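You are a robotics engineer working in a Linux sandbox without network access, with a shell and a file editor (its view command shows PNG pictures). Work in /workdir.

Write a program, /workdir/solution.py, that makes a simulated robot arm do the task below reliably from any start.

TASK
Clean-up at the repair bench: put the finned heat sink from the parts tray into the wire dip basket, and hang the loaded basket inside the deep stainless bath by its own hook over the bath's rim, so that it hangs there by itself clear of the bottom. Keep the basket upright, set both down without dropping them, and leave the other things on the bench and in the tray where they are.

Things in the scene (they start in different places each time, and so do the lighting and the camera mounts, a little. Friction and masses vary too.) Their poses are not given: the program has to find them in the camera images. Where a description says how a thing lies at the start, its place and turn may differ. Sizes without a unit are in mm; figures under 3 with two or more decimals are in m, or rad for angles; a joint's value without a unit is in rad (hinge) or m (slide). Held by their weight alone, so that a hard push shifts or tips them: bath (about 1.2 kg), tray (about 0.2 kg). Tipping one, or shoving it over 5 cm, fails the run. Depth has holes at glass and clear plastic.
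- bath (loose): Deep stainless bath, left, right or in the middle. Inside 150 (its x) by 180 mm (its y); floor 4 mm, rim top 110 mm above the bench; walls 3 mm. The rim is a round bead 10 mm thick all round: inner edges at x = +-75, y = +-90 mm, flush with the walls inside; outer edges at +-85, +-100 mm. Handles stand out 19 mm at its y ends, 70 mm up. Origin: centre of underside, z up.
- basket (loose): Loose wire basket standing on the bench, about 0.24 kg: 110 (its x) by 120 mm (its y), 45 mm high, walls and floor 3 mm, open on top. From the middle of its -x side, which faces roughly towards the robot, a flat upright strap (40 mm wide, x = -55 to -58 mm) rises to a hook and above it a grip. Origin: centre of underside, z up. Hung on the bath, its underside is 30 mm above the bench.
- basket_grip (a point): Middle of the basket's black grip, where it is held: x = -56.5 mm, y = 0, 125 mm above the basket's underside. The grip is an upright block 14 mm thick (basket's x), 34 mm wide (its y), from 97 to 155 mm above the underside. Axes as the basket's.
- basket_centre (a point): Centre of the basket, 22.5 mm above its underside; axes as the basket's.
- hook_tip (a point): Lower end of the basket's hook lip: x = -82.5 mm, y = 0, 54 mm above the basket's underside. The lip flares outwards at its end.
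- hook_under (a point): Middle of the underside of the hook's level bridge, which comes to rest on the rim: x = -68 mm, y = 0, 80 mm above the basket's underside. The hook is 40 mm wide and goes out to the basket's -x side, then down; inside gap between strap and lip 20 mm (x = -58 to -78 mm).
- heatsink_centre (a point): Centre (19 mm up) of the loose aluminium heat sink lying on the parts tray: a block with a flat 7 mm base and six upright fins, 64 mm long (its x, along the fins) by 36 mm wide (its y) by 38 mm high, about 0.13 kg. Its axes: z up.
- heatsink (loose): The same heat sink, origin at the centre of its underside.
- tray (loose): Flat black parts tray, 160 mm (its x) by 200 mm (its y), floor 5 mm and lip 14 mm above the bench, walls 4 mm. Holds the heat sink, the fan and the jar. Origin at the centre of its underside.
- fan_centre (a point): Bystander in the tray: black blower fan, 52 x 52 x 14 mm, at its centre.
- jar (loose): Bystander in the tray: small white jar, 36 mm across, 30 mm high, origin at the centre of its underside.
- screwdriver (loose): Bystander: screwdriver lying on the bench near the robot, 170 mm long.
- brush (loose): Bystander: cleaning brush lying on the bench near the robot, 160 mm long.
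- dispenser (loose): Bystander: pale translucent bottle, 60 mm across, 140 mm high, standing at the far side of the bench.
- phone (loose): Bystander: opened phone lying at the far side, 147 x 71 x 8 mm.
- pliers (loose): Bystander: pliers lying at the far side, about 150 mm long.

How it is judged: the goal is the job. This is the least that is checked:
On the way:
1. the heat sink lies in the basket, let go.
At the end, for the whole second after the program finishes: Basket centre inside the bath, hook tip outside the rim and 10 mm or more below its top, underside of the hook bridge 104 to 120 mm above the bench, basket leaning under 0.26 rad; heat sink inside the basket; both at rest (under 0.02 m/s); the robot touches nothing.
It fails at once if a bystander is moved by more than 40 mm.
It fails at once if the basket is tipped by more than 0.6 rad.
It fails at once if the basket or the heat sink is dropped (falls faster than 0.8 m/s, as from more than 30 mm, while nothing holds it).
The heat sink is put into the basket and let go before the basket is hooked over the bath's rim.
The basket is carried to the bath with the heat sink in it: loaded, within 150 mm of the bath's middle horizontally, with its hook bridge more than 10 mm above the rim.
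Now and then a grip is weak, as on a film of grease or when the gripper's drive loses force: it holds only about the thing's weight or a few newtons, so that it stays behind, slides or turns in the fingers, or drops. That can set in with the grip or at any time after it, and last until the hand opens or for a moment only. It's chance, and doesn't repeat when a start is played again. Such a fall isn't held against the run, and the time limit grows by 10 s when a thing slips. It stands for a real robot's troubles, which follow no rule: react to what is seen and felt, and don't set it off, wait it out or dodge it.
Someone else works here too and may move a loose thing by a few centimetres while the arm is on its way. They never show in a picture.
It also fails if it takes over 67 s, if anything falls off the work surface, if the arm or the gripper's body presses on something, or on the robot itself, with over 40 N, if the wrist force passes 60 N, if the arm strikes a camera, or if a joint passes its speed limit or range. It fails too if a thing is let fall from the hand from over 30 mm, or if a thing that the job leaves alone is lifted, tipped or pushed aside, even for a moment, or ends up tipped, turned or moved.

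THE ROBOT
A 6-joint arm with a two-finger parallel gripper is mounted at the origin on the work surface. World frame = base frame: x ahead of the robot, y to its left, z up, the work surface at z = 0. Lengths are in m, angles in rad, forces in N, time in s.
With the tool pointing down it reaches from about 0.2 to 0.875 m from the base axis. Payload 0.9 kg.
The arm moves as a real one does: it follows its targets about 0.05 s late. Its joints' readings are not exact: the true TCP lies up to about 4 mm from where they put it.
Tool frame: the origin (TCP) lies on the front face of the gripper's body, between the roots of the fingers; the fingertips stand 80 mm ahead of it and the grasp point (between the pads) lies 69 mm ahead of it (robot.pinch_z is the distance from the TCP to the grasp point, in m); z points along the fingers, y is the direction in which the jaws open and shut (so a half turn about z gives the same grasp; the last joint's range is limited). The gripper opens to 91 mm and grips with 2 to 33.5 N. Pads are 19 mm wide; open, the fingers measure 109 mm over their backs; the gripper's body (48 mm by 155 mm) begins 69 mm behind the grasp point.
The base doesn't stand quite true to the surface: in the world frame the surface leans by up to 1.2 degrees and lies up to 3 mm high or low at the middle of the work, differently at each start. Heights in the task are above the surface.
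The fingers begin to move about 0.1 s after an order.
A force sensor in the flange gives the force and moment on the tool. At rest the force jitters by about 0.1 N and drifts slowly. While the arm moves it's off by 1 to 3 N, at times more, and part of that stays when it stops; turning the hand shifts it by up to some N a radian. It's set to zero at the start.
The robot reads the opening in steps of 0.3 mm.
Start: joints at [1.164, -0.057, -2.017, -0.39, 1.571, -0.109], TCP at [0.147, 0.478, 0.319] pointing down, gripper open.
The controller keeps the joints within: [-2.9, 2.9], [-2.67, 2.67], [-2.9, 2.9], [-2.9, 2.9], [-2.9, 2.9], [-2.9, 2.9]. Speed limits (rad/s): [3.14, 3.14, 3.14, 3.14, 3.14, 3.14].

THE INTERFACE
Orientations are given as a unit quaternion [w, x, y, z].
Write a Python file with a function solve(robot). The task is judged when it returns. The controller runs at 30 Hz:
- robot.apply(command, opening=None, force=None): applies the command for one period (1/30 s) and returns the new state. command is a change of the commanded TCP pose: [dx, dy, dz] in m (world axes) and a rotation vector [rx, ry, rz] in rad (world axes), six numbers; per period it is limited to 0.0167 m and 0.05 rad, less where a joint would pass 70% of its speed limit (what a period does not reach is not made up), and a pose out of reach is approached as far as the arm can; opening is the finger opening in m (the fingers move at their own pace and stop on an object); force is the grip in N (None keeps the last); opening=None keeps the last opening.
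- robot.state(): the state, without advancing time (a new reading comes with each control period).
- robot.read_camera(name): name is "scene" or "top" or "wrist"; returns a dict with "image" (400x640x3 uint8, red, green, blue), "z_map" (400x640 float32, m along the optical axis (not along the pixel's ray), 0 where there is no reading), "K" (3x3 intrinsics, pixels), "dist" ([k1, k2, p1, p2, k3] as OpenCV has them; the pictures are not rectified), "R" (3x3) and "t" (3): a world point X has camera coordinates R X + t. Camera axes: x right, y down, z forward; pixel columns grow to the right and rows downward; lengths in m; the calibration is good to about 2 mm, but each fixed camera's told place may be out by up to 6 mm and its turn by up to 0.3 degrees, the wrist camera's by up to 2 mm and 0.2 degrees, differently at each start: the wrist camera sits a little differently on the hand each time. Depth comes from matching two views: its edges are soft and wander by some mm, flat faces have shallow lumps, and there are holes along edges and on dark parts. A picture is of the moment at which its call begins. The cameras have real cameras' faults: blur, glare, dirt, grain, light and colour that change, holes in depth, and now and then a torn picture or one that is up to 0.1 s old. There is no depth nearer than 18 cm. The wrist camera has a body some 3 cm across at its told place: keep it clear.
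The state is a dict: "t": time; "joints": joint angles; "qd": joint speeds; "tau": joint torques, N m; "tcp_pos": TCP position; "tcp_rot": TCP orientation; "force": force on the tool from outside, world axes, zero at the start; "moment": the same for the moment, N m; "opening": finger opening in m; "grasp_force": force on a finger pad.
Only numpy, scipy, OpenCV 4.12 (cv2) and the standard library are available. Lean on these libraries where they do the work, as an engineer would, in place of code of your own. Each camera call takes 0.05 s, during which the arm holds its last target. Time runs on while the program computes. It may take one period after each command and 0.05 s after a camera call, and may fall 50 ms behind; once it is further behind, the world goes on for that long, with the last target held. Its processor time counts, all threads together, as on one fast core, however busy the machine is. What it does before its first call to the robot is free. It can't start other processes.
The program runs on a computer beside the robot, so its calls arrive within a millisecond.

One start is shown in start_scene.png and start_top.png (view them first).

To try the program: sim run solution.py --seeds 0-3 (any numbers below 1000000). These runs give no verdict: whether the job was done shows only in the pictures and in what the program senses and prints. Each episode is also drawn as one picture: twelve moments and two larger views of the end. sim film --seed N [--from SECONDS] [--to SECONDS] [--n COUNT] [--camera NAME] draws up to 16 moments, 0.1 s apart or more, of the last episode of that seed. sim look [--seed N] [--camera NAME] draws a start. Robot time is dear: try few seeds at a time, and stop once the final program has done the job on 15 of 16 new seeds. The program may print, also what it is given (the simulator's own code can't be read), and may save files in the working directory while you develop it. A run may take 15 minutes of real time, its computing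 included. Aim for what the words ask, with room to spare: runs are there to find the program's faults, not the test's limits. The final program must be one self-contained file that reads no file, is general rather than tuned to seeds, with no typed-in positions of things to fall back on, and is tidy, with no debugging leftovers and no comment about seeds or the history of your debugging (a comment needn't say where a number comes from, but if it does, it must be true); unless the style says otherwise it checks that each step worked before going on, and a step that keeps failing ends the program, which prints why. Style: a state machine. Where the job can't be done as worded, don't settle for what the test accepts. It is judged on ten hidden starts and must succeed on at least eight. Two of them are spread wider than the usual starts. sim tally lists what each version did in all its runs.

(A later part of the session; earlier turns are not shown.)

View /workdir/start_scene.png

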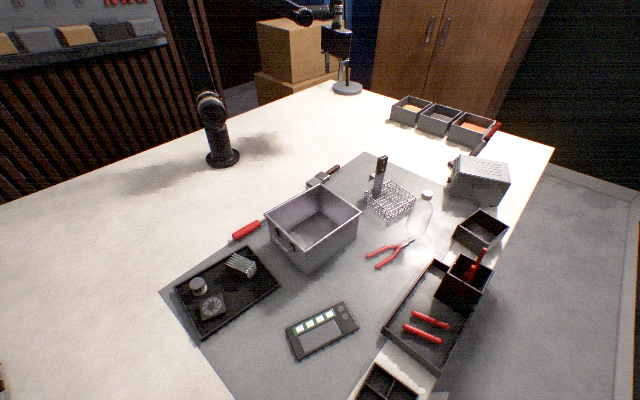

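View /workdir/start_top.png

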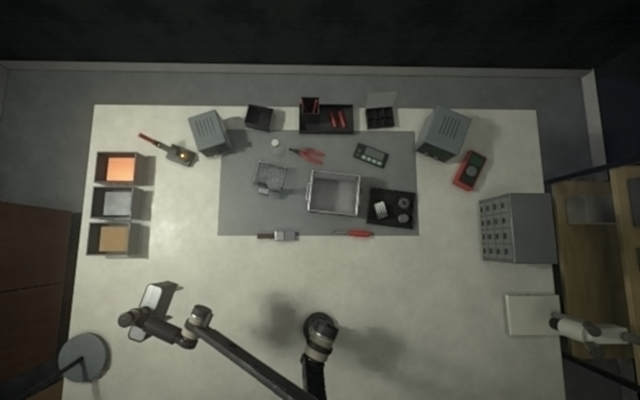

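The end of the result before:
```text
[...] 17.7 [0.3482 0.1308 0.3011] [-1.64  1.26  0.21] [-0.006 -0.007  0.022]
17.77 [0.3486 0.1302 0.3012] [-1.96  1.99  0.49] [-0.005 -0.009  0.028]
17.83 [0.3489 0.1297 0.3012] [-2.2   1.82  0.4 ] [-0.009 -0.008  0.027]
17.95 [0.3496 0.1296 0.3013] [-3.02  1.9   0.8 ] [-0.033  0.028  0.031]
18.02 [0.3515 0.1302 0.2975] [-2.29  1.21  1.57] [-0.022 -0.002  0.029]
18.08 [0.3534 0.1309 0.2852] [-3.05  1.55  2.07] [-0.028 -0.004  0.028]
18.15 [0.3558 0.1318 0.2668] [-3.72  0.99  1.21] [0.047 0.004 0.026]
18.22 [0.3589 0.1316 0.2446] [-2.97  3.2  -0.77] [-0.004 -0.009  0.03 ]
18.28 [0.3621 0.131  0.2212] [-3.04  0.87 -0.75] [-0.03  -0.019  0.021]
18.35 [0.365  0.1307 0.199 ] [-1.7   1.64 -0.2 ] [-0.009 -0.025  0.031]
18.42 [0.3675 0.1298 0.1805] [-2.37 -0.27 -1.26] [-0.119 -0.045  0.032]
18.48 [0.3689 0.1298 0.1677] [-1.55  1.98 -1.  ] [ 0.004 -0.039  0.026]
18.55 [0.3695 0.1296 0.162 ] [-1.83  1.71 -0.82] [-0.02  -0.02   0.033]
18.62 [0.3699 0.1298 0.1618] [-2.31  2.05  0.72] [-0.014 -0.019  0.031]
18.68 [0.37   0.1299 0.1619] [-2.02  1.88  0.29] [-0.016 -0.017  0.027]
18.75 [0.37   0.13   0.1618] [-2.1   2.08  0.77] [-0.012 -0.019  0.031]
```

```bash
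cd /workdir; cat > part1.py <<'E'
"""Put the heat sink into the dip basket and hang the basket on the rim of the bath.

Things are found in depth pictures: roughly with the fixed cameras, then exactly with the
wrist camera just before each contact.  The job itself is the state machine in class Job.

Lengths are in m and angles in rad.  Poses are 4x4 matrices in the bench frame, which is the
base frame levelled to the work surface.  The hand always points down at the bench.
"""
from collections import Counter, deque, namedtuple

import cv2
import numpy as np
from scipy import ndimage
from scipy.optimize import least_squares
from scipy.spatial.transform import Rotation

PERIOD = 1 / 30
WORK_AREA = (np.array([0.22, -0.58]), np.array([0.82, 0.58]))   # corners of the searched bench

# Hand, in the tool frame.
FINGER_LENGTH = 0.080
FINGER_THICKNESS = 0.009
FULL_OPENING = 0.091
CAMERA = np.array([0.069, 0.019, -0.070])
GRIP_FORCE = 33.0
LAST_JOINT_RANGE = 2.6          # used part of the last joint's range

# Things, in their own frames.
SINK_LENGTH, SINK_WIDTH, SINK_HEIGHT = 0.064, 0.036, 0.038
BASKET_FLOOR = 0.003
STRAP_X = -0.058                # outer face of the strap
GRIP_X, GRIP_TOP, GRIP_THICKNESS = -0.0565, 0.155, 0.014
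HOOK_UNDER = np.array([-0.068, 0.0, 0.080])
HOOK_TIP = np.array([-0.0825, 0.0, 0.054])
BASKET_CENTRE = np.array([0.0, 0.0, 0.0225])
BATH_INSIDE = np.array([0.075, 0.090])
RIM_TOP, BEAD = 0.110, 0.010

# Plan.
TRAVEL_Z = 0.29                 # TCP height at which hand and heat sink clear everything
PINCH_HEIGHT = 0.121            # where the pads take the grip, above the basket's underside
CARRY_HEIGHT = RIM_TOP + 0.028  # of the basket's underside


# ---------------------------------------------------------------- geometry

def frame(x=0.0, y=0.0, z=0.0, yaw=0.0, pitch=0.0, roll=0.0):
    pose = np.eye(4)
    pose[:3, :3] = Rotation.from_euler("ZYX", [yaw, pitch, roll]).as_matrix()
    pose[:3, 3] = x, y, z
    return pose


def to_bench(pose, points):
    return np.asarray(points) @ pose[:3, :3].T + pose[:3, 3]


def to_local(pose, points):
    return (np.asarray(points) - pose[:3, 3]) @ pose[:3, :3]


def yaw_of(pose):
    return np.arctan2(pose[1, 0], pose[0, 0])


def lean_of(pose):
    return np.arccos(np.clip(pose[2, 2], -1, 1))


def wrap(angle, period=2 * np.pi):
    return (angle + period / 2) % period - period / 2


def box_distance(points, centre, half):
    """Signed distance to an axis-aligned box, in as many dimensions as `half` has."""
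    q = np.abs(points[..., :len(half)] - centre) - half
    return np.linalg.norm(np.maximum(q, 0), axis=-1) + np.minimum(q.max(axis=-1), 0)


def outline(half, z, step=0.006):
    """Points along a level rectangle."""
    corners = np.array([[1, 1], [-1, 1], [-1, -1], [1, -1], [1, 1]]) * half
    xy = np.vstack([np.linspace(a, b, int(np.linalg.norm(b - a) / step), endpoint=False)
                    for a, b in zip(corners, corners[1:])])
    return np.c_[xy, np.full(len(xy), z)]


def thin(points, cell):
    """One point per cube of side `cell`."""
    keys = np.floor(points / cell).astype(np.int64) @ [1, 1 << 16, 1 << 32]
    return points[np.unique(keys, return_index=True)[1]]


# ---------------------------------------------------------------- shapes

class Basket:
    rim_half, rim_z = np.array([0.0535, 0.0585]), 0.0435
    yaws = np.arange(-np.pi, np.pi, 0.11)
    lowest = 0.030              # below this the camera sees only stray wires
    solid = np.vstack([outline(rim_half, 0.045),
                       outline((0.007, 0.017), GRIP_TOP) + [GRIP_X, 0, 0],
                       outline((0.013, 0.020), 0.083) + [-0.070, 0, 0]])

    @classmethod
    def distance(cls, p):
        rim = np.hypot(box_distance(p, 0, cls.rim_half), p[:, 2] - cls.rim_z) - 0.002
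        grip = box_distance(p, (GRIP_X, 0, 0.126), (0.007, 0.017, 0.029))
        strap = box_distance(p, (GRIP_X, 0, 0.050), (0.0015, 0.020, 0.050))
        bridge = box_distance(p, (-0.0695, 0, 0.0815), (0.0115, 0.020, 0.0015))
        return np.minimum.reduce([rim, grip, strap, bridge])

    @classmethod
    def covers(cls, p):
        """Which points belong to the basket and not to its load or surroundings."""
        wall = (np.abs(box_distance(p, 0, cls.rim_half)) < 0.006) & (p[:, 2] < 0.050)
        return wall | (box_distance(p, (-0.068, 0), (0.023, 0.027)) < 0)

    @classmethod
    def templates(cls, xy):
        """(height band, where points are expected, where they are not), seen from above."""
        rim = box_distance(xy, 0, cls.rim_half)
        grip = box_distance(xy, (GRIP_X, 0), (0.007, 0.017))
        return [((0.026, 0.058), np.abs(rim) < 0.004, np.abs(rim - 0.018) < 0.004),
                ((0.115, 0.175), grip < 0, np.abs(grip - 0.028) < 0.008)]


class Bath:
    rim_half, rim_z = BATH_INSIDE + BEAD / 2, RIM_TOP - BEAD / 2
    yaws = np.arange(-np.pi / 2, np.pi / 2, 0.08)
    lowest = 0.085
    solid = np.vstack([outline(BATH_INSIDE, RIM_TOP), outline(BATH_INSIDE + BEAD, RIM_TOP),
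                       outline((0.035, 0.112), 0.075)])

    @classmethod
    def distance(cls, p):
        side = box_distance(p, 0, cls.rim_half)
        bead = np.hypot(side, p[:, 2] - cls.rim_z) - BEAD / 2
        wall = np.hypot(side + 0.0035, np.maximum(p[:, 2] - cls.rim_z, 0)) - 0.0015
        return np.minimum(bead, wall)

    @classmethod
    def covers(cls, p):
        wall = np.abs(box_distance(p, 0, cls.rim_half) + 0.003) < 0.012
        return wall | (box_distance(np.abs(p), (0, 0.105), (0.045, 0.017)) < 0)

    @classmethod
    def templates(cls, xy):
        rim = box_distance(xy, 0, cls.rim_half)
        return [((0.090, 0.125), np.abs(rim) < 0.005, np.abs(np.abs(rim) - 0.028) < 0.006)]


Sink = namedtuple("Sink", "pose length width height error")    # pose: the middle of its top


# ---------------------------------------------------------------- perception

def fit_plane(points, tolerances):
    """Coefficients of z = a x + b y + c for the dominant surface near z = 0."""
    points = points[np.abs(points[:, 2]) < tolerances[0]]
    points = points[::len(points) // 4000 + 1]
    design = np.c_[points[:, :2], np.ones(len(points))]
    plane, near = np.zeros(3), np.ones(len(points), bool)
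    for tolerance in tolerances[1:]:
        if near.sum() < 100:
            break
        plane = np.linalg.lstsq(design[near], points[near, 2], rcond=None)[0]
        near = np.abs(design @ plane - points[:, 2]) < tolerance
    return plane


def in_work_area(points):
    return points[((points[:, :2] > WORK_AREA[0]) & (points[:, :2] < WORK_AREA[1])).all(axis=1)]


class View:
    """What stands on the bench in one picture, with heights above the bench as that picture has it."""

    def __init__(self, points, noise):
        plane = fit_plane(points, [0.015] + [k * noise for k in (6, 3, 2, 1.5, 1, 1, 1)])
        self.plane = plane
        height = points[:, 2] - points[:, :2] @ plane[:2] - plane[2]
        self.points = np.c_[points[:, :2], height][height > 0.011]

    def lift(self, pose, sign=1):
        """From this picture's heights to the bench frame (or back, with sign=-1)."""
        pose = pose.copy()
        pose[2, 3] += sign * (pose[:2, 3] @ self.plane[:2] + self.plane[2])
        return pose

    def without(self, shape, pose, points=None):
        points = self.points if points is None else points
        return points if pose is None else points[~shape.covers(to_local(pose, points))]


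class Cameras:
    def __init__(self, robot):
        self.robot = robot
        self.rays = {}
        self.bench = np.eye(4)      # pose of the bench frame in the base frame

    def points(self, name, pictures=1):
        shots = [self.robot.read_camera(name) for _ in range(pictures)]
        shot, step = shots[-1], 2 if name == "wrist" else 1
        depths = np.array([s["z_map"][::step, ::step].ravel() for s in shots])
        if name not in self.rays:
            rows, columns = np.indices(shot["z_map"].shape, np.float32)[:, ::step, ::step]
            rays = cv2.undistortPoints(np.dstack([columns, rows]).reshape(-1, 1, 2),
                                       np.asarray(shot["K"]), np.asarray(shot["dist"]))[:, 0]
            self.rays[name] = np.c_[rays, np.ones(len(rays))]
        readings = np.count_nonzero(depths, axis=0)
        seen = readings > 0
        local = self.rays[name][seen] * (depths.sum(axis=0)[seen] / readings[seen])[:, None]
        return to_local(self.bench, (local - shot["t"]) @ shot["R"])

    def level(self):
        """Set the bench frame from the fixed cameras."""
        a, b, c = np.mean([fit_plane(in_work_area(self.points(name)), [0.04, 0.02, 0.012, noise, noise])
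                           for name, noise in (("scene", 0.003), ("top", 0.008))], axis=0)
        self.bench = frame(z=c, pitch=-np.arctan(a), roll=np.arctan(b))

    def scene(self):
        return View(in_work_area(self.points("scene", 2)), 0.003)

    def top(self):
        return View(in_work_area(self.points("top", 4)), 0.004)

    def wrist(self):
        return View(self.points("wrist"), 0.0012)


def raster(points, low, size, cell):
    """Occupancy grid indexed [x, y], and each point's cell (clipped to the grid)."""
    index = np.floor((points[:, :2] - low) / cell).astype(int)
    inside = ((index >= 0) & (index < size)).all(axis=1)
    grid = np.zeros(size, np.uint8)
    grid[tuple(index[inside].T)] = 1
    return grid, tuple(np.clip(index, 0, np.array(size) - 1).T)


def search(shape, points, near=None):
    """Best match of a standing shape's outline: (pose, score up to 1).

    The search covers the work area, or the surroundings of the pose `near`.
    """
    cell, radius = 0.005, 32
    low, high, yaws = *WORK_AREA, shape.yaws
    if near is not None:
        low, high = near[:2, 3] - 0.07, near[:2, 3] + 0.07
        yaws = yaw_of(near) + np.linspace(-0.56, 0.56, 15)
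    size = tuple(np.ceil((high - low) / cell).astype(int) + 2 * radius)
    offsets = np.moveaxis(np.mgrid[-radius:radius + 1, -radius:radius + 1], 0, -1) * cell
    grids = [raster(points[(points[:, 2] > bottom) & (points[:, 2] < top)],
                    low - radius * cell, size, cell)[0].astype(np.float32)
             for (bottom, top), _, _ in shape.templates(offsets)]
    best = (None, -np.inf)
    for yaw in yaws:
        layers = shape.templates(offsets @ frame(yaw=yaw)[:2, :2])
        scores = np.mean([cv2.matchTemplate(grid, np.float32(on / on.sum() - off / off.sum()), cv2.TM_CCORR)
                          for grid, (_, on, off) in zip(grids, layers)], axis=0)
        peak = np.unravel_index(scores.argmax(), scores.shape)
        if scores[peak] > best[1]:
            best = frame(*(low + (np.array(peak) + 0.5) * cell), yaw=yaw), scores[peak]
    return best


def refine(shape, points, pose, tilting=False, gates=(0.012, 0.005)):
    """Fit a shape to the points near it: (pose, share of its rim that is seen there)."""
    local = to_local(pose, points)
    points = thin(points[box_distance(local, 0, shape.rim_half) < 0.06], 0.003)
    count = 6 if tilting else 4
    for gate in gates:
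        local = to_local(pose, points)
        local = local[(shape.distance(local) < gate) & (local[:, 2] > shape.lowest - gate / 2)]
        if len(local) < 40:
            return pose, 0.0
        local = local[::len(local) // 500 + 1]

        def residuals(q):
            stay = q * [0.05, 0.05, 0.05, 0.005, 0.005, 0.005][:count]
            return np.r_[shape.distance(to_local(frame(*q), local)), stay]

        fit = least_squares(residuals, np.zeros(count), loss="cauchy", f_scale=gate / 3,
                            x_scale=[0.01, 0.01, 0.01, 0.15, 0.15, 0.15][:count], ftol=1e-3, max_nfev=12)
        pose = pose @ frame(*fit.x)
    local = to_local(pose, points)
    local = local[(shape.distance(local) < 0.003) & (np.abs(local[:, 2] - shape.rim_z) < 0.007)]
    gaps = np.linalg.norm(outline(shape.rim_half, 0)[:, None, :2] - local[:, :2], axis=2)
    return pose, float((gaps < 0.005).any(axis=1).mean())


def find_sinks(points):
    """Blocks of about the heat sink's size, however it rests, the likeliest first."""
    cell = 0.003
    tall = points[(points[:, 2] > 0.085) & (points[:, 2] < 0.16)]
    points = points[(points[:, 2] > 0.027) & (points[:, 2] < 0.085)]
    if len(points) < 30:
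        return []
    low = points[:, :2].min(axis=0) - 5 * cell
    size = tuple(((points[:, :2].max(axis=0) - low) / cell).astype(int) + 6)
    grid, cells = raster(points, low, size, cell)
    square = np.ones((3, 3), np.uint8)
    grid = cv2.morphologyEx(cv2.morphologyEx(grid, cv2.MORPH_CLOSE, square), cv2.MORPH_OPEN, square)
    labels, count = ndimage.label(grid)
    areas = np.bincount(labels.ravel()) * cell ** 2
    overhung = np.bincount(labels.ravel(), raster(tall, low, size, cell)[0].ravel()) * cell ** 2
    labels = labels[cells]
    found = []
    for label in range(1, count + 1):
        if not 7e-4 < areas[label] < 7e-3 or overhung[label] > 0.2 * areas[label]:
            continue
        blob = points[labels == label]
        top = np.percentile(blob[:, 2], 85)
        fits = [measure_block(blob[blob[:, 2] > top - cut], top) for cut in (0.005, 0.010, 0.020)]
        found.append(min(fits, key=lambda sink: sink.error))
    return sorted(found, key=lambda sink: sink.error)


def measure_block(face, top):
    yaw = np.radians(cv2.minAreaRect(np.float32(face[:, :2] * 1000))[2])
    low, high = np.percentile(to_local(frame(yaw=yaw), face)[:, :2], [1, 99], axis=0)
    centre = frame(yaw=yaw)[:2, :2] @ (low + high) / 2
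    sides = high - low
    yaw += np.pi / 2 * (sides[1] > sides[0])
    on_end = top > 0.060 and sides.max() < 0.050
    length, height = (SINK_HEIGHT, SINK_LENGTH) if on_end else (SINK_LENGTH, SINK_HEIGHT)
    error = np.linalg.norm([sides.max() - length, sides.min() - SINK_WIDTH, max(height - 0.003 - top, 0)])
    return Sink(frame(*centre, top, wrap(yaw, np.pi)), length, SINK_WIDTH, height, error)

E
cat > t3.py <<'E'
from part1 import *
import pickle,time
np.set_printoptions(suppress=True,linewidth=200)
class Fake:
    def __init__(s,d): s.d=d;s.i=0
    def read_camera(s,n): s.i+=1; return s.d[n][s.i%len(s.d[n])]
def f(p): return '[%6.1f %6.1f %5.1f %5.2f L%.2f]'%(*(p[:3,3]*1e3),yaw_of(p),lean_of(p))
for s in range(1,13):
    r=Fake(pickle.load(open(f'data/fix{s}.pkl','rb')));c=Cameras(r);t=time.process_time();c.level()
    a,b=c.scene(),c.top();P=np.vstack([a.points,b.points]);t1=time.process_time()
    bath,s1=search(Bath,P);bas,s2=search(Basket,a.without(Bath,bath,P));t2=time.process_time()
    print(s,f(bath),'%.2f'%s1,f(bas),'%.2f'%s2,'t %.2f %.2f'%(t1-t,t2-t1))
    for v in (a,b): print('     ',[(f(k.pose),round(k.error*1e3)) for k in find_sinks(v.without(Basket,bas,v.without(Bath,bath)))[:3]])
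    if s in (2,9,11):
        for i,w in enumerate(pickle.load(open(f'data/w{s}.pkl','rb'))[0]):
            r.d['wrist']=[w];t=time.process_time();v=c.wrist();o=''
            for sh,p in ((Bath,bath),(Basket,bas)):
                q,sc=search(sh,v.points,p);q,cov=refine(sh,v.points,q,sh is Basket);o+=f(v.lift(q))+' %.2f %.2f '%(sc,cov)
            print('   w',i,o,[(f(k.pose),round(k.error*1e3)) for k in find_sinks(v.without(Basket,bas,v.without(Bath,bath)))[:2]],'%.2f'%(time.process_time()-t))
E
OMP_NUM_THREADS=1 python3 t3.py
```

```text
1 [ 447.5   82.5   0.0  0.19 L0.00] 0.90 [ 622.5 -317.5   0.0 -0.17 L0.00] 0.87 t 0.16 0.13
      [('[ 462.7  416.2  40.9  0.45 L0.00]', 4)]
      [('[ 458.9  429.2  37.4  0.42 L0.00]', 3)]
2 [ 542.5  347.5   0.0 -0.21 L0.00] 0.90 [ 487.5  -72.5   0.0 -0.83 L0.00] 0.64 t 0.13 0.13
      [('[ 615.4 -272.6  39.3  0.57 L0.00]', 4), ('[ 568.5 -368.3  34.4 -0.05 L0.00]', 35)]
      [('[ 621.6 -273.0  40.3  0.67 L0.00]', 4), ('[ 715.9  564.9  50.1 -0.08 L0.00]', 31)]
   w 0 [ 536.9  343.9  -1.7 -0.18 L0.00] 0.36 0.43 [ 486.8  -71.0  -0.7 -0.82 L0.02] 0.81 0.89  [('[ 609.8 -283.1  40.8  0.52 L0.00]', 20), ('[ 570.2 -372.1  34.2 -1.19 L0.00]', 33)] 0.08
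   w 1 [ 538.9  345.4  -0.7 -0.18 L0.00] 0.88 0.95 [ 420.0 -140.0   1.7 -1.39 L0.00] 0.00 0.00  [] 0.06
   w 2 [ 539.0  344.3  -0.7 -0.18 L0.00] 0.85 0.86 [ 420.0 -140.0   0.6 -1.39 L0.00] 0.00 0.00  [] 0.05
   w 3 [ 538.9  345.5  -0.8 -0.18 L0.00] 0.88 0.92 [ 420.0 -140.0   1.7 -1.39 L0.00] 0.00 0.00  [] 0.05
   w 4 [ 475.0  280.0  -1.2 -0.77 L0.00] 0.00 0.00 [ 487.0  -73.4  -0.2 -0.80 L0.00] 0.92 1.00  [] 0.06
   w 5 [ 475.0  280.0  -1.0 -0.77 L0.00] 0.00 0.00 [ 503.1  -83.3   0.0 -0.82 L0.00] 0.76 0.72  [('[ 634.3 -268.0  40.8 -1.00 L0.00]', 28)] 0.06
   w 6 [ 475.0  280.0  -1.4 -0.77 L0.00] 0.00 0.00 [ 503.0  -82.4  -0.1 -0.81 L0.00] 0.90 1.00  [] 0.06
   w 7 [ 475.0  280.0  -1.9 -0.77 L0.00] 0.00 0.00 [ 502.4  -83.2  -1.1 -0.82 L0.01] 0.25 0.64  [('[ 616.1 -278.2  41.6  0.56 L0.00]', 3), ('[ 568.6 -372.8  34.2 -0.02 L0.00]', 34)] 0.05
   w 8 [ 475.0  280.0  -2.0 -0.77 L0.00] 0.00 0.00 [ 500.0  -85.0   0.2 -0.75 L0.00] 0.02 0.00  [('[ 616.3 -277.9  41.7  0.56 L0.00]', 2), ('[ 569.3 -372.7  34.2 -1.51 L0.00]', 33)] 0.04
3 [ 552.5  -27.5   0.0  0.03 L0.00] 0.93 [ 472.5 -382.5   0.0 -0.28 L0.00] 0.80 t 0.12 0.12
      [('[ 457.0  409.9  38.9 -0.06 L0.00]', 4)]
      [('[ 459.0  412.8  39.8 -0.11 L0.00]', 7), ('[ 708.0  560.3  48.3  0.06 L0.00]', 31)]
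4 [ 527.5  252.5   0.0 -0.21 L0.00] 0.85 [ 537.5    2.5   0.0  0.16 L0.00] 0.69 t 0.12 0.13
      [('[ 557.4 -171.6  37.0 -0.96 L0.00]', 2), ('[ 519.8 -264.5  35.6 -0.63 L0.00]', 33)]
      [('[ 705.8  568.0  52.4 -0.36 L0.00]', 31)]
5 [ 497.5 -337.5   0.0 -0.13 L0.00] 0.95 [ 607.5  352.5   0.0 -0.06 L0.00] 0.65 t 0.12 0.12
      [('[ 508.4  143.4  39.8  1.03 L0.00]', 5), ('[ 456.2   46.8  35.2 -0.78 L0.00]', 31)]
      [('[ 712.0  565.8  52.2 -0.12 L0.00]', 25), ('[ 457.3   51.8  35.7 -0.01 L0.00]', 37)]
6 [ 532.5 -322.5   0.0 -0.05 L0.00] 0.98 [ 617.5  187.5   0.0 -0.39 L0.00] 0.59 t 0.11 0.12
      [('[ 683.9  -43.8  40.6  0.21 L0.00]', 5), ('[ 639.5 -128.3  35.0 -1.51 L0.00]', 34)]
      [('[ 702.9  562.5  51.1 -0.13 L0.00]', 20), ('[ 676.9  -47.0  33.1  0.05 L0.00]', 20)]
7 [ 567.5 -267.5   0.0 -0.13 L0.00] 0.97 [ 612.5   -2.5   0.0  0.71 L0.00] 0.68 t 0.11 0.12
      [('[ 528.5  305.9  40.4 -0.51 L0.00]', 10), ('[ 441.7  234.2  33.1 -0.98 L0.00]', 34)]
      [('[ 524.5  304.4  39.2 -0.73 L0.00]', 9), ('[ 707.1  564.6  47.2 -0.04 L0.00]', 23)]
8 [ 422.5  277.5   0.0  0.11 L0.00] 0.89 [ 537.5 -387.5   0.0 -0.06 L0.00] 0.87 t 0.11 0.12
      [('[ 593.8   92.2  39.8 -0.55 L0.00]', 2), ('[ 536.2   -8.8  33.4 -0.83 L0.00]', 35)]
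      [('[ 587.6   91.5  35.7 -0.50 L0.00]', 9), ('[ 710.2  562.9  50.6 -0.02 L0.00]', 21)]
9 [ 532.5 -287.5   0.0  0.11 L0.00] 0.97 [ 532.5  -87.5   0.0  0.05 L0.00] 0.62 t 0.11 0.12
      [('[ 616.9  214.8  41.3  0.46 L0.00]', 5), ('[ 540.9  173.5  33.5 -1.32 L0.00]', 28)]
      [('[ 717.8  567.7  47.1  0.05 L0.00]', 33)]
   w 0 [ 534.7 -291.0   3.8  0.13 L0.00] 0.64 0.76 [ 537.4  -93.6   1.7 -0.12 L0.02] 0.84 0.86  [('[ 610.1  207.0  39.1 -1.22 L0.00]', 26), ('[ 547.7  165.8  34.1  1.56 L0.00]', 34)] 0.07
   w 1 [ 531.9 -291.5   3.3  0.13 L0.00] 0.93 0.99 [ 535.1  -96.4   2.0 -0.13 L0.01] 0.52 0.78  [] 0.07
   w 2 [ 531.3 -291.1   3.3  0.13 L0.00] 0.79 0.82 [ 533.0 -100.9  -5.0 -0.12 L0.13] 0.12 0.24  [] 0.07
   w 3 [ 531.9 -291.5   3.5  0.13 L0.00] 0.93 0.99 [ 535.2  -95.5   1.9 -0.11 L0.01] 0.48 0.82  [] 0.07
   w 4 [ 533.4 -291.2   3.9  0.13 L0.00] 0.64 0.66 [ 537.2  -94.3   2.4 -0.11 L0.00] 0.90 1.00  [('[ 545.1  161.7  34.1 -0.17 L0.00]', 36)] 0.06
   w 5 [ 532.6 -290.5   3.1  0.13 L0.00] 0.08 0.08 [ 517.9 -105.4   2.6 -0.12 L0.00] 0.80 0.83  [] 0.06
   w 6 [ 533.4 -291.3   3.9  0.13 L0.00] 0.63 0.64 [ 518.7 -105.7   2.3 -0.14 L0.00] 0.88 1.00  [('[ 545.7  162.8  34.0 -0.21 L0.00]', 37)] 0.07
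   w 7 [ 465.0 -355.0   4.1 -0.45 L0.00] 0.00 0.00 [ 520.9 -105.9   2.1 -0.13 L0.00] 0.22 0.51  [('[ 623.4  211.6  41.6  0.40 L0.00]', 2), ('[ 548.5  166.5  34.1  0.01 L0.00]', 36)] 0.06
   w 8 [ 465.0 -355.0   3.8 -0.45 L0.00] 0.00 0.00 [ 465.0 -155.0   3.3 -0.51 L0.00] 0.00 0.00  [('[ 623.0  211.3  41.8  0.41 L0.00]', 1)] 0.04
10 [ 492.5 -352.5   0.0 -0.13 L0.00] 0.95 [ 547.5   22.5   0.0  0.60 L0.00] 0.72 t 0.11 0.12
      [('[ 484.3  320.7  40.5  0.68 L0.00]', 5)]
      [('[ 712.0  565.5  50.2  0.05 L0.00]', 26)]
11 [ 442.5  397.5   0.0 -0.21 L0.00] 0.80 [ 512.5 -302.5   0.0 -0.50 L0.00] 0.82 t 0.12 0.12
      [('[ 403.1  125.3  40.7  0.21 L0.00]', 5)]
      [('[ 700.6  566.4  46.7 -0.05 L0.00]', 30)]
   w 0 [ 447.4  402.4  -3.1 -0.20 L0.00] 0.41 0.42 [ 517.2 -304.9   0.2 -0.54 L0.02] 0.80 0.81  [('[ 406.3  127.3  39.3  0.19 L0.00]', 2), ('[ 396.5   28.1  34.1 -1.57 L0.00]', 35)] 0.07
   w 1 [ 449.9  404.4  -0.4 -0.20 L0.00] 0.87 0.90 [ 445.0 -370.0   1.0 -1.06 L0.00] 0.00 0.00  [('[ 408.8  130.1  41.1  0.22 L0.00]', 2)] 0.05
   w 2 [ 450.7  403.1  -0.2 -0.20 L0.00] 0.83 0.88 [ 445.0 -370.0  -0.1 -1.06 L0.00] 0.00 0.00  [] 0.05
   w 3 [ 449.9  404.4  -0.4 -0.20 L0.00] 0.84 0.89 [ 445.0 -370.0   1.0 -1.06 L0.00] 0.00 0.00  [('[ 408.9  130.2  41.1  0.25 L0.00]', 2)] 0.05
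   w 4 [ 375.0  330.0  -4.1 -0.77 L0.00] 0.00 0.00 [ 517.4 -304.4  -0.5 -0.54 L0.01] 0.88 1.00  [] 0.05
   w 5 [ 375.0  330.0  -3.5 -0.77 L0.00] 0.00 0.00 [ 518.3 -305.6  -0.1 -0.53 L0.01] 0.85 0.85  [] 0.05
   w 6 [ 375.0  330.0  -4.2 -0.77 L0.00] 0.00 0.00 [ 517.3 -304.5  -0.3 -0.54 L0.01] 0.88 1.00  [] 0.05
   w 7 [ 448.2  404.1  -1.5 -0.20 L0.00] 0.24 0.25 [ 545.0 -245.0   1.6 -0.10 L0.00] 0.00 0.00  [('[ 406.7  129.1  41.7  0.24 L0.00]', 3), ('[ 397.5   31.1  34.3  1.54 L0.00]', 34)] 0.05
   w 8 [ 375.0  330.0  -1.4 -0.77 L0.00] 0.00 0.00 [ 445.0 -370.0   1.4 -1.06 L0.00] 0.00 0.00  [('[ 407.0  129.3  41.9  0.24 L0.00]', 2), ('[ 397.0   31.1  34.2 -1.52 L0.00]', 34)] 0.04
12 [ 557.5 -287.5   0.0 -0.13 L0.00] 0.99 [ 542.5   72.5   0.0  0.05 L0.00] 0.77 t 0.11 0.12
      [('[ 450.6  442.4  41.0  1.06 L0.00]', 5)]
      [('[ 711.7  566.9  48.5 -0.04 L0.00]', 24)]
```

```bash
cd /workdir; cat > part2.py <<'E'

def sink_in_basket(points, basket):
    """Whether a block of the heat sink's size lies on the basket's floor."""
    local = to_local(basket, points)
    local = local[(box_distance(local, 0, Basket.rim_half) < -0.006) & (local[:, 0] > GRIP_X + 0.013)
                  & (local[:, 2] > 0.025) & (local[:, 2] < 0.100)]
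    area = len(thin(local * [1, 1, 0], 0.005)) * 0.005 ** 2
    return area > 8e-4 and np.percentile(local[:, 2], 90) < BASKET_FLOOR + SINK_HEIGHT + 0.008


# ---------------------------------------------------------------- motion

class Setback(Exception):
    """A step did not work; `resume` is the state that deals with it."""

    def __init__(self, reason, resume=None):
        super().__init__(reason)
        self.resume = resume


def hand_frame(place):
    """Pose of the tool for a place (x, y, z, yaw)."""
    return frame(*place, roll=np.pi)


def shifted(place, ahead=0.0, z=None):
    """A place moved along the tool's x, which points to the camera, and to another height."""
    x, y, height, yaw = place
    return np.array([x + ahead * np.cos(yaw), y + ahead * np.sin(yaw), height if z is None else z, yaw])


def clearance(place, opening, obstacles):
    """Room left round fingers, body and camera when the hand comes straight down to a place."""
    p = to_local(hand_frame(place), obstacles)
    folded = np.c_[p[:, 0], np.abs(p[:, 1]), p[:, 2]]
    fingers = box_distance(folded, (0, (opening + FINGER_THICKNESS) / 2, FINGER_LENGTH - 0.2),
                           (0.010, FINGER_THICKNESS / 2, 0.2))
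    body = box_distance(p, (0, 0, -0.2), (0.024, 0.0775, 0.2))
    camera = box_distance(p, CAMERA - [0, 0, 0.185], (0.018, 0.045, 0.2))
    return np.partition(np.minimum.reduce([fingers, body, camera]), 2)[2]    # passes over stray points


class Hand:
    def __init__(self, robot, bench):
        self.robot, self.bench = robot, bench
        self.state = robot.state()
        self.forces = deque([self.state["force"]], maxlen=6)
        self.opening = FULL_OPENING
        self.watch = None           # called every period while something is held
        self.target = self.pose()
        self.place = np.r_[self.target[:3, 3], yaw_of(self.target)]

    def pose(self):
        pose = np.eye(4)
        pose[:3, :3] = Rotation.from_quat(np.roll(self.state["tcp_rot"], -1)).as_matrix()
        pose[:3, 3] = self.state["tcp_pos"]
        return np.linalg.inv(self.bench) @ pose

    def last_joint(self, place):
        """Angle that the last joint would have at a place."""
        azimuth = np.arctan2(place[1], place[0]) - np.arctan2(self.place[1], self.place[0])
        return self.state["joints"][5] + azimuth - (place[3] - self.place[3])

    def step(self, target=None):
        target = self.target if target is None else target
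        turn = Rotation.from_matrix(target[:3, :3] @ self.target[:3, :3].T).as_rotvec()
        command = np.array([target[:3, 3] - self.target[:3, 3], turn]) @ self.bench[:3, :3].T
        self.state = self.robot.apply(command.ravel(), self.opening, GRIP_FORCE)
        self.target = target
        self.place = np.r_[target[:3, 3], self.place[3] + wrap(yaw_of(target) - self.place[3])]
        self.forces.append(self.state["force"])
        if self.watch:
            self.watch()

    def wait(self, seconds):
        for _ in range(round(seconds / PERIOD)):
            self.step()

    def settle(self):
        """Come to rest.  The next move starts from the measured pose, so it takes out what is off."""
        self.wait(0.2)
        for _ in range(15):
            if np.abs(self.state["qd"]).max() < 0.015:
                break
            self.step()
        self.target = self.pose()
        self.place[:3] = self.target[:3, 3]

    def move(self, goal, speed=0.42, acceleration=1.5, bump=14.0):
        """Move in a straight line; a force of over `bump` N is a collision."""
        start, change = self.place.copy(), goal - self.place
        tilt = Rotation.from_matrix(self.target[:3, :3] @ hand_frame(start)[:3, :3].T).as_rotvec()
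        length = max(np.linalg.norm(change[:3]), abs(change[3]) / 2.8)
        ramp = max(min(1.5 * speed / acceleration, np.sqrt(1.5 * length / acceleration)), 0.12)
        duration = max(length / speed + ramp, 2 * ramp)
        times = np.arange(PERIOD / 2, duration, PERIOD)
        pace = 1 - np.cos(np.pi * np.minimum(np.minimum(times, duration - times) / ramp, 1))
        rest = np.mean(self.forces, axis=0)
        for share in np.cumsum(pace) / pace.sum():
            target = hand_frame(start + share * change)
            target[:3, :3] = Rotation.from_rotvec((1 - share) * tilt).as_matrix() @ target[:3, :3]
            self.step(target)
            if np.linalg.norm(self.forces[-1] - rest) > bump:
                self.back_off()
                raise Setback("the hand ran into something")

    def back_off(self):
        """Pull the target back to where the hand is, by the distance that it lags."""
        for earlier in reversed(list(self.trail)):
            self.step(earlier)

    def rise(self, z, **pace):
        if z > self.place[2] + 0.002:
            self.move(shifted(self.place, z=z), bump=np.inf, **pace)

    def travel(self, goal, **pace):
        """Up, across and at rest."""
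        self.rise(min(goal[2], TRAVEL_Z), **pace)
        self.move(goal, **pace)
        self.settle()

    def lower(self, expected, beyond, contact, fast=0.06):
        """Go down until something pushes back with `contact` N: the height of that, or None.

        The hand creeps from just above the expected height and gives up `beyond` below it.
        """
        rest, speed = np.mean(self.forces, axis=0), 0.0
        while self.place[2] > expected - beyond:
            speed = min(speed + 0.012, fast, 0.018 + 5 * max(self.place[2] - expected - 0.005, 0))
            self.step(frame(z=-speed * PERIOD) @ self.target)
            push = np.minimum(self.forces[-1][2], self.forces[-2][2] + contact / 2) - rest[2]
            if push > contact or np.linalg.norm(self.forces[-1] - rest) > 10:
                height = self.pose()[2, 3]
                self.step(frame(z=speed * PERIOD * 2) @ self.target)
                return height
        return None

    def close(self):
        """Shut the fingers: the width of what they hold."""
        self.opening = 0.0
        self.wait(0.3)
        widths = deque(maxlen=5)
        for _ in range(60):
            self.step()
            widths.append(self.state["opening"])
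            if len(widths) == 5 and np.ptp(widths) < 0.0005:
                break
        return self.state["opening"]

    def open(self, width):
        self.watch = None
        self.opening = min(width, FULL_OPENING)
        for _ in range(45):
            self.step()
            if self.state["opening"] > self.opening - 0.002:
                break


# ---------------------------------------------------------------- the job

Grasp = namedtuple("Grasp", "place width opening drop")     # drop: from TCP to the sink's underside


class Job:
    """Each state is a method that returns the next state, or None when the job is done.

    A state whose check fails raises Setback.  Too many setbacks in one state end the program.
    """
    MAX_SETBACKS = 3

    def __init__(self, robot):
        self.cameras = Cameras(robot)
        self.cameras.level()
        self.hand = Hand(robot, self.cameras.bench)
        self.pinch = robot.pinch_z
        self.bath = self.basket = self.sink = None
        self.grasp = None           # how the heat sink is held
        self.held = None            # pose of the basket in the tool frame

    def run(self):
        state, setbacks = self.survey, Counter()
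        while state:
            self.say(state.__name__)
            try:
                state = state()
            except Setback as setback:
                self.say(f"{state.__name__}: {setback}")
                setbacks[state] += 1
                if setbacks[state] > self.MAX_SETBACKS:
                    self.say(f"giving up, {state.__name__} keeps failing: {setback}")
                    return
                state = setback.resume or self.fallback(state)
        self.say("done: the loaded basket hangs on the rim")

    def fallback(self, state):
        """Where to go on after a collision."""
        if state in (self.carry_basket, self.hang_basket):
            return self.set_basket_down
        return state

    def say(self, text):
        print(f"{self.hand.state['t']:5.1f} s  {text}")

    # ------------------------------------------------------------ looking

    def look(self, interpret, missing, resume=None):
        """What `interpret` makes of a wrist picture; a bad picture is taken again."""
        for _ in range(3):
            result = interpret(self.cameras.wrist())
            if result is not None:
                return result
            self.hand.wait(0.1)
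        raise Setback(missing, resume)

    def bath_in(self, view):
        pose, _ = search(Bath, view.points, self.bath)
        pose, seen = refine(Bath, view.points, pose)
        return view.lift(pose) if seen > 0.35 else None

    def basket_in(self, view):
        """The basket near where it was last seen, standing or hanging."""
        points = view.without(Bath, self.bath)
        last = view.lift(self.basket, -1)
        pose, _ = search(Basket, points - [0, 0, last[2, 3]], last)
        pose[2, 3] = last[2, 3]
        fits = [refine(Basket, points, start, tilting=True) for start in (pose, last)]
        pose, seen = max(fits, key=lambda fit: fit[1])
        return view.lift(pose) if seen > 0.33 else None

    def held_basket_in(self, view):
        """Pose of the carried basket in the tool frame, allowing for it to have slid or turned."""
        tool = self.hand.pose()
        points = view.without(Bath, self.bath)
        pivot = frame(GRIP_X, 0, PINCH_HEIGHT)
        for slide, pitch, roll in ((0, 0, 0), (0.02, 0, 0), (0, 0.2, 0), (0, 0, 0.2), (0, 0, -0.2)):
            guess = tool @ self.held @ pivot @ frame(z=-slide, pitch=pitch, roll=roll) @ np.linalg.inv(pivot)
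            pose, seen = refine(Basket, points, view.lift(guess, -1), tilting=True)
            if seen > 0.4:
                return np.linalg.inv(tool) @ view.lift(pose)
        return None

    def loose_points(self, view):
        return view.without(Basket, self.basket, view.without(Bath, self.bath))

    def sink_in(self, view):
        """The heat sink near where it was last seen, and the points of what is round it."""
        points = self.loose_points(view)
        for sink in find_sinks(points):
            if sink.error < 0.009 and np.linalg.norm(sink.pose[:2, 3] - self.sink.pose[:2, 3]) < 0.09:
                gap = box_distance(to_local(sink.pose, points), 0, (sink.length / 2, sink.width / 2))
                around = thin(points[(gap > 0.008) & (gap < 0.12)], 0.004)
                lifted = view.lift(sink.pose)
                return sink._replace(pose=lifted), around + (lifted - sink.pose)[:3, 3]
        return None

    def obstacles(self):
        return np.vstack([to_bench(self.bath, Bath.solid), to_bench(self.basket, Basket.solid)])

    def sweep(self):
        """Wrist pictures of the whole work area, starting at the nearer end."""
        low, high = WORK_AREA
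        stops = np.linspace(low[1] + 0.13, high[1] - 0.13, 5)
        for y in stops if self.hand.place[1] < 0 else stops[::-1]:
            self.hand.travel(np.array([0.47, y, 0.40, np.arctan2(y, 0.47)]))
            yield self.cameras.wrist()

    def locate(self, views):
        """Rough poses of bath and basket from overviews; whether both are there."""
        points = np.vstack([view.points for view in views])
        bath, bath_score = search(Bath, points)
        basket, basket_score = search(Basket, views[0].without(Bath, bath, points))
        if bath_score < 0.5 or basket_score < 0.35:
            return False
        self.bath, self.basket = bath, basket
        return True

    def pick_out_sink(self, views, tolerance):
        for view in views:
            for sink in find_sinks(in_work_area(self.loose_points(view))):
                if sink.error < tolerance:
                    self.sink = sink
                    return True
        return False

    # ------------------------------------------------------------ states: the heat sink

    def survey(self):
        views = [self.cameras.scene(), self.cameras.top()]
        if not self.locate(views) and not self.locate(list(self.sweep())):
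            raise Setback("bath and basket are not both in sight")
        return self.pick_sink if self.pick_out_sink(views, 0.013) else self.find_sink

    def find_sink(self):
        self.hand.open(self.hand.state["opening"] + 0.016)
        self.hand.rise(TRAVEL_Z)
        self.hand.settle()
        if (self.pick_out_sink([self.cameras.wrist(), self.cameras.scene()], 0.009)
                or self.pick_out_sink(self.sweep(), 0.012)):
            return self.pick_sink
        raise Setback("the heat sink is nowhere to be seen")

    def plan_sink_grasp(self, obstacles):
        """The grasp with room round the hand; deep, across the fins and with little turning if possible."""
        sink, options = self.sink, []
        x, y, top = sink.pose[:3, 3]
        for quarter in range(4):
            width = sink.length if quarter % 2 else sink.width
            yaw = yaw_of(sink.pose) + quarter * np.pi / 2
            yaw = np.arctan2(y, x) + wrap(yaw - np.arctan2(y, x))
            for depth, margin, cost in ((0.024, 0.026, 0), (0.024, 0.014, 0.002), (0.014, 0.020, 0.004)):
                place = np.array([x, y, top - depth + FINGER_LENGTH, yaw])
                joint = abs(self.hand.last_joint(place))
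                if joint < LAST_JOINT_RANGE:
                    opening = min(width + margin, FULL_OPENING)
                    room = min(clearance(place, opening, obstacles), 0.010)
                    merit = room - cost - 0.003 * (quarter % 2) - 0.0004 * (joint + abs(yaw - self.hand.place[3]) / 2)
                    options.append((merit, room, Grasp(place, width, opening, FINGER_LENGTH - depth + sink.height)))
        _, room, grasp = max(options, key=lambda option: option[0])
        return grasp, room

    def pick_sink(self):
        hand, stand_off = self.hand, -0.035     # from here the fingers do not hide the heat sink
        hand.open(hand.state["opening"] + 0.010)
        grasp, _ = self.plan_sink_grasp(self.obstacles())
        hand.opening = grasp.opening
        hand.travel(shifted(grasp.place, stand_off, TRAVEL_Z))
        for _ in range(5):
            self.sink, around = self.look(self.sink_in, "the heat sink is not where it was", self.find_sink)
            if box_distance(to_local(self.basket, self.sink.pose[:3, 3]), 0, Basket.rim_half) < -0.015 \
                    and self.sink.pose[2, 3] < self.basket[2, 3] + 0.048:
                return self.pick_basket
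            obstacles = np.vstack([around, self.obstacles()])
            grasp, room = self.plan_sink_grasp(obstacles)
            hand.opening = grasp.opening
            viewpoint = shifted(grasp.place, stand_off, self.sink.pose[2, 3] + 0.125)
            if clearance(viewpoint, grasp.opening, obstacles) < 0.012:
                viewpoint[2] = GRIP_TOP + FINGER_LENGTH + 0.015
            off = np.abs(viewpoint - hand.place)
            if (off < [0.005, 0.005, 0.010, 0.15]).all():
                break
            if off[3] > 0.5 or off[:2].max() > 0.015:
                hand.travel(shifted(viewpoint, z=TRAVEL_Z if off[3] > 0.5 else hand.place[2]))
            hand.move(viewpoint)
            hand.settle()
        else:
            raise Setback("the heat sink does not keep still")
        if room < 0:
            raise Setback("there is no room for the hand round the heat sink")

        hand.move(shifted(grasp.place, z=hand.place[2]))
        hand.move(shifted(grasp.place, z=self.sink.pose[2, 3] + FINGER_LENGTH + 0.008))
        hand.wait(0.1)
        if hand.lower(grasp.place[2] - 0.010, -0.010, contact=4.0) is not None:
            raise Setback("the fingers met something on the way down")
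        hand.wait(0.1)
        width = hand.close()
        if abs(width - grasp.width) > 0.005:
            raise Setback(f"the fingers closed to {width * 1000:.0f} mm, not on the heat sink")
        self.grasp = grasp
        hand.watch = self.watch_sink
        return self.load_basket

    def watch_sink(self):
        if self.hand.state["opening"] < self.grasp.width - 0.008:
            self.hand.watch = None
            raise Setback("the heat sink slipped out of the fingers", self.find_sink)

    def plan_loading(self):
        """Place of the hand with the heat sink on the basket's floor, camera away from the grip."""
        grasp, obstacles = self.grasp, self.obstacles()
        spare = Basket.rim_half[1] - grasp.width / 2 - FINGER_THICKNESS - 0.017
        places = [np.r_[to_bench(self.basket, (0.003, y, BASKET_FLOOR + grasp.drop)), yaw_of(self.basket)]
                  for y in np.array([0, 0.5, -0.5, 1, -1]) * max(spare, 0)]
        return max(places, key=lambda place: min(clearance(place, grasp.width + 0.014, obstacles), 0.010))

    def load_basket(self):
        hand = self.hand
        hand.rise(TRAVEL_Z, acceleration=1.0)
        hand.travel(shifted(self.plan_loading(), -0.045, TRAVEL_Z), acceleration=1.0)
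        for _ in range(5):
            self.basket = self.look(self.basket_in, "the basket is not where it was", self.find_basket)
            place = self.plan_loading()
            above = shifted(place, z=place[2] + 0.075)
            off = np.abs(above - hand.place)
            if (off < [0.004, 0.004, 0.010, 0.06]).all():
                break
            hand.move(shifted(above, z=hand.place[2]))
            hand.move(above)
            hand.settle()
        else:
            raise Setback("the basket does not keep still")

        hand.move(above)
        touched = hand.lower(place[2], 0.006, contact=2.5)
        if touched is not None and touched > place[2] + 0.032:
            raise Setback("the heat sink met something above the basket's floor")
        hand.open(self.grasp.width + 0.014)
        self.grasp = None
        return self.pick_basket

    # ------------------------------------------------------------ states: the basket

    def find_basket(self):
        hand = self.hand
        if self.grasp is None:
            hand.open(FULL_OPENING)
        hand.rise(TRAVEL_Z + 0.06)
        hand.settle()
        if not self.locate([self.cameras.scene(), self.cameras.top(), self.cameras.wrist()]) \
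                and not self.locate(list(self.sweep())):
            raise Setback("the basket is nowhere to be seen")
        return self.load_basket if self.grasp else self.pick_basket

    def hanging_pose(self):
        """Pose of the basket with its hook on the middle of the rim nearest the robot."""
        return self.bath @ frame(-BATH_INSIDE[0] + 0.004 - STRAP_X, 0, RIM_TOP - HOOK_UNDER[2])

    def plan_basket_grasp(self):
        """Pads flat on the grip's wide faces, from the side that suits the last joint here and at the bath."""
        def place_at(basket, side):
            place = np.r_[to_bench(basket, (GRIP_X, 0, PINCH_HEIGHT)), yaw_of(basket) + side * np.pi / 2]
            return place + [0, 0, self.pinch, 0]

        def twist(side):
            return max(abs(self.hand.last_joint(place_at(pose, side))) for pose in (self.basket, self.hanging_pose()))

        place = place_at(self.basket, 1 if twist(1) < max(LAST_JOINT_RANGE - 0.2, twist(-1)) else -1)
        if clearance(place, FULL_OPENING, to_bench(self.bath, Bath.solid)) < 0.004:
            place[2] = max(place[2], self.bath[2, 3] + RIM_TOP + FINGER_LENGTH + 0.006)
        return place

    def basket_and_load_in(self, view):
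        basket = self.basket_in(view)
        return None if basket is None else (basket, sink_in_basket(view.points, view.lift(basket, -1)))

    def pick_basket(self):
        hand = self.hand
        hand.rise(TRAVEL_Z)
        hand.opening = FULL_OPENING
        place = self.plan_basket_grasp()
        hand.travel(shifted(place, z=place[2] + 0.10))
        for _ in range(3):
            self.basket, loaded = self.look(self.basket_and_load_in, "the basket is not where it was", self.find_basket)
            if loaded:
                break
        else:
            raise Setback("the heat sink does not lie in the basket", self.find_sink)

        for _ in range(6):
            place = self.plan_basket_grasp()
            above = shifted(place, z=self.basket[2, 3] + GRIP_TOP + FINGER_LENGTH + 0.012)
            aligned = (np.abs(place - hand.place)[[0, 1, 3]] < [0.004, 0.004, 0.08]).all()
            if aligned and hand.place[2] < place[2] + 0.008:
                break
            if aligned and hand.place[2] < above[2] + 0.008:
                hand.move(place, speed=0.10, bump=6.0)
            else:
                hand.rise(above[2])
                hand.move(above)
            hand.settle()
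            self.basket = self.look(self.basket_in, "the basket is not where it was", self.find_basket)
        else:
            raise Setback("the basket does not keep still")

        hand.move(place)
        hand.open(0.0)
        width = hand.close()
        if abs(width - GRIP_THICKNESS) > 0.004:
            hand.open(FULL_OPENING)
            raise Setback(f"the fingers closed to {width * 1000:.0f} mm, not on the grip")
        self.held = np.linalg.inv(hand.pose()) @ self.basket
        hand.watch = self.watch_basket
        return self.carry_basket

    def watch_basket(self):
        width = self.hand.state["opening"]
        if width < GRIP_THICKNESS - 0.006:
            self.hand.watch = None
            raise Setback("the basket slipped out of the fingers", self.find_basket)
        if width > GRIP_THICKNESS + 0.004:
            raise Setback("the basket is turning in the fingers", self.set_basket_down)

    def check_hold(self):
        """Measure how the basket sits in the hand; it must be upright, with the pads well on the grip."""
        self.held = self.look(self.held_basket_in, "the basket is not seen in the hand", self.set_basket_down)
        pinch = to_local(self.held, (0, 0, self.pinch))
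        self.say(f"held {pinch.round(4)} lean {lean_of(self.hand.pose() @ self.held):.3f} {Rotation.from_matrix((self.hand.pose() @ self.held)[:3,:3]).as_euler('ZYX').round(3)}") #DBG
        if lean_of(self.hand.pose() @ self.held) > 0.12 or pinch[2] > GRIP_TOP - 0.010:
            raise Setback("the basket has shifted in the fingers", self.set_basket_down)

    def place_for(self, basket):
        """Place of the hand that brings the held basket's hook to where it is in the pose `basket`."""
        yaw = yaw_of(basket) - yaw_of(hand_frame(np.zeros(4)) @ self.held)
        yaw = min(yaw + 2 * np.pi * np.array([-1, 0, 1]), key=lambda a: abs(a - self.hand.place[3]))
        hook = to_bench(hand_frame([0, 0, 0, yaw]) @ self.held, HOOK_UNDER)
        return np.r_[to_bench(basket, HOOK_UNDER) - hook, yaw]

    def entry_place(self, height):
        """In line with the hanging pose but clear of the wall, with the underside at `height`."""
        return self.place_for(self.hanging_pose() @ frame(0.013, 0, height - RIM_TOP + HOOK_UNDER[2]))

    def carry_basket(self):
        hand = self.hand
        hand.rise(hand.place[2] + 0.020, acceleration=0.4)
        hand.settle()
        self.check_hold()
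        goal = self.entry_place(CARRY_HEIGHT)
        hand.rise(goal[2], speed=0.25, acceleration=0.8)
        hand.move(goal, speed=0.32, acceleration=0.8)
        hand.settle()
        return self.hang_basket

    def hang_basket(self):
        hand = self.hand
        for height in (CARRY_HEIGHT - 0.012, RIM_TOP + 0.012 - HOOK_TIP[2]):
            for _ in range(4):
                self.bath = self.look(self.bath_in, "the bath is not where it was", self.set_basket_down)
                self.check_hold()
                goal = self.entry_place(height)
                aligned = (np.abs(goal - hand.place)[[0, 1, 3]] < [0.005, 0.005, 0.04]).all()
                if not aligned:
                    goal[2] = max(goal[2], self.entry_place(CARRY_HEIGHT - 0.012)[2])
                hand.move(goal, speed=0.15, acceleration=0.8, bump=6.0)
                hand.settle()
                if aligned or goal[2] < hand.place[2] + 0.005 and height > RIM_TOP:
                    break
            else:
                raise Setback("the bath does not keep still")

        self.bath = self.look(self.bath_in, "the bath is not where it was", self.set_basket_down)
        self.check_hold()
        goal = self.place_for(self.hanging_pose())
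        hand.move(shifted(goal, z=hand.place[2]), acceleration=0.5, bump=6.0)
        hand.wait(0.2)
        touched = hand.lower(goal[2], 0.010, contact=3.0, fast=0.04)
        self.say(f"touch {touched} {goal[2]}") #DBG
        if touched is not None and touched > goal[2] + 0.010:
            raise Setback("the hook did not go over the rim")
        hand.open(0.055)
        self.basket = self.hanging_pose()
        return self.check_result

    def set_basket_down(self):
        """Bring a badly held basket back to where it stood, to take it afresh."""
        hand = self.hand
        hand.watch = None
        home = self.plan_basket_grasp()
        if np.linalg.norm(home[:2] - hand.place[:2]) > 0.010:
            clear = home[2] + CARRY_HEIGHT + 0.020
            hand.rise(clear, acceleration=0.8)
            hand.move(shifted(home, z=clear), speed=0.3, acceleration=0.8)
        hand.wait(0.1)
        hand.lower(home[2], 0.004, contact=6.0, fast=0.08)
        hand.open(FULL_OPENING)
        return self.pick_basket

    def check_result(self):
        hand = self.hand
        hand.rise(TRAVEL_Z + 0.04)
        hand.settle()
        self.bath = self.look(self.bath_in, "the bath is not in sight", self.find_basket)
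        self.basket, loaded = self.look(self.basket_and_load_in, "the basket is not in sight", self.find_basket)
        centre, tip, under = to_local(self.bath, to_bench(self.basket, [BASKET_CENTRE, HOOK_TIP, HOOK_UNDER]))
        self.say(f"{centre.round(4)} {tip.round(4)} {under.round(4)} lean {lean_of(self.basket):.3f} {loaded}") #DBG
        hangs = (box_distance(centre, 0, BATH_INSIDE) < 0 < box_distance(tip, 0, BATH_INSIDE + BEAD)
                 and tip[2] < RIM_TOP - 0.012 and abs(under[2] - RIM_TOP) < 0.008 and lean_of(self.basket) < 0.2)
        if not hangs:
            raise Setback("the basket does not hang by its hook", self.pick_basket)
        if not loaded:
            raise Setback("the heat sink is not seen in the basket")
        return None


def solve(robot):
    Job(robot).run()
E
python3 - <<'E'
s=open('part2.py').read()
s=s.replace('''        self.place = np.r_[self.target[:3, 3], yaw_of(self.target)]
''','''        self.place = np.r_[self.target[:3, 3], yaw_of(self.target)]
''')
s=s.replace('''        rest = np.mean(self.forces, axis=0)
        for share in''','''        rest, trail = np.mean(self.forces, axis=0), deque([self.target], maxlen=6)
        for share in''')
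s=s.replace('''                self.back_off()
                raise Setback("the hand ran into something")

    def back_off(self):
        """Pull the target back to where the hand is, by the distance that it lags."""
        for earlier in reversed(list(self.trail)):
            self.step(earlier)
''','''                for earlier in list(trail)[::-1]:
                    self.step(earlier)
                raise Setback("the hand ran into something")
            trail.append(target)
''').replace("        hand.open(0.0)\n","")
open('part2.py','w').write(s)
E
cat > devtail.py <<'E'

import pickle
class Log:
    def __init__(s,r): s.r=r; s.pinch_z=r.pinch_z; s.log=[]; s.pics=[]; s.key=None
    def state(s): return s.r.state()
    def apply(s,c,o=None,f=None):
        st=s.r.apply(c,o,f); s.log.append(st); return st
    def read_camera(s,n):
        c=s.r.read_camera(n)
        if s.key is None: s.key=int(abs(c['t'][0])*1e6)
        s.pics.append((n,s.r.state(),c)); return c
def solve(robot):
    L=Log(robot)
    try: Job(L).run()
    finally:
        print('key',L.key); pickle.dump((L.log,L.pics),open(f'data/r{L.key}.pkl','wb'))
E
cat > mk.sh <<'E'
cat part1.py part2.py devtail.py > dev.py; cat part1.py part2.py | grep -v '#DBG' > solution.py
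E
sh mk.sh; sim run dev.py --seeds 0,9
```

```text
seed 0: ran (28.39 s, 0.69 s of it while the program computed)
  peaks (forces smoothed over 0.04 s; joint_speed as a share of its limit): {'wrist_N': 5.81, 'joint_speed': 0.4}
  printed:
      0.2 s  survey
      0.2 s  pick_sink
      5.6 s  load_basket
     12.5 s  pick_basket
     18.2 s  carry_basket
     19.0 s  held [-0.0564 -0.0002  0.1215] lean 0.009 [0.354 0.009 0.   ]
     21.8 s  hang_basket
     21.8 s  held [-0.0563 -0.0007  0.1264] lean 0.014 [-0.208  0.007  0.012]
     22.6 s  held [-0.0566 -0.0004  0.1264] lean 0.020 [-0.212  0.012  0.016]
     23.6 s  held [-0.0568 -0.0005  0.1262] lean 0.019 [-0.209  0.012  0.014]
     25.6 s  touch 0.2229180777160969 0.2231076577995592
     26.0 s  check_result
     26.9 s  [-0.0157 -0.      0.0418] [-0.0927 -0.0009  0.0851] [-0.0745 -0.0007  0.1087] lean 0.149 True
     26.9 s  done: the loaded basket hangs on the rim
    key 394216
seed 9: ran (28.31 s, 0.76 s of it while the program computed)
  peaks (forces smoothed over 0.04 s; joint_speed as a share of its limit): {'wrist_N': 4.7, 'joint_speed': 0.39}; upsets: ['basket was moved 22 mm at 9.1 s']
  printed:
      0.2 s  survey
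      0.2 s  pick_sink
      5.6 s  load_basket
     13.0 s  pick_basket
     18.7 s  carry_basket
     19.5 s  held [-0.0567  0.      0.1213] lean 0.008 [-0.117  0.008 -0.001]
     21.9 s  hang_basket
     21.9 s  held [-0.0563 -0.      0.1216] lean 0.002 [ 0.105 -0.002  0.001]
     22.4 s  held [-0.0564  0.0004  0.1216] lean 0.003 [0.13  0.001 0.003]
     23.4 s  held [-0.0566  0.0003  0.1217] lean 0.007 [0.126 0.004 0.006]
     25.4 s  touch 0.2232156549826485 0.22371204669089112
     25.9 s  check_result
     26.8 s  [-0.0158 -0.0009  0.0422] [-0.0927 -0.0004  0.0856] [-0.0744 -0.0002  0.1092] lean 0.150 True
     26.8 s  done: the loaded basket hangs on the rim
    key 419357
seed 0 drawn, picture: /workdir/pics/film_18_0.png
seed 9 drawn, picture: /workdir/pics/film_18_9.png
2 run
```

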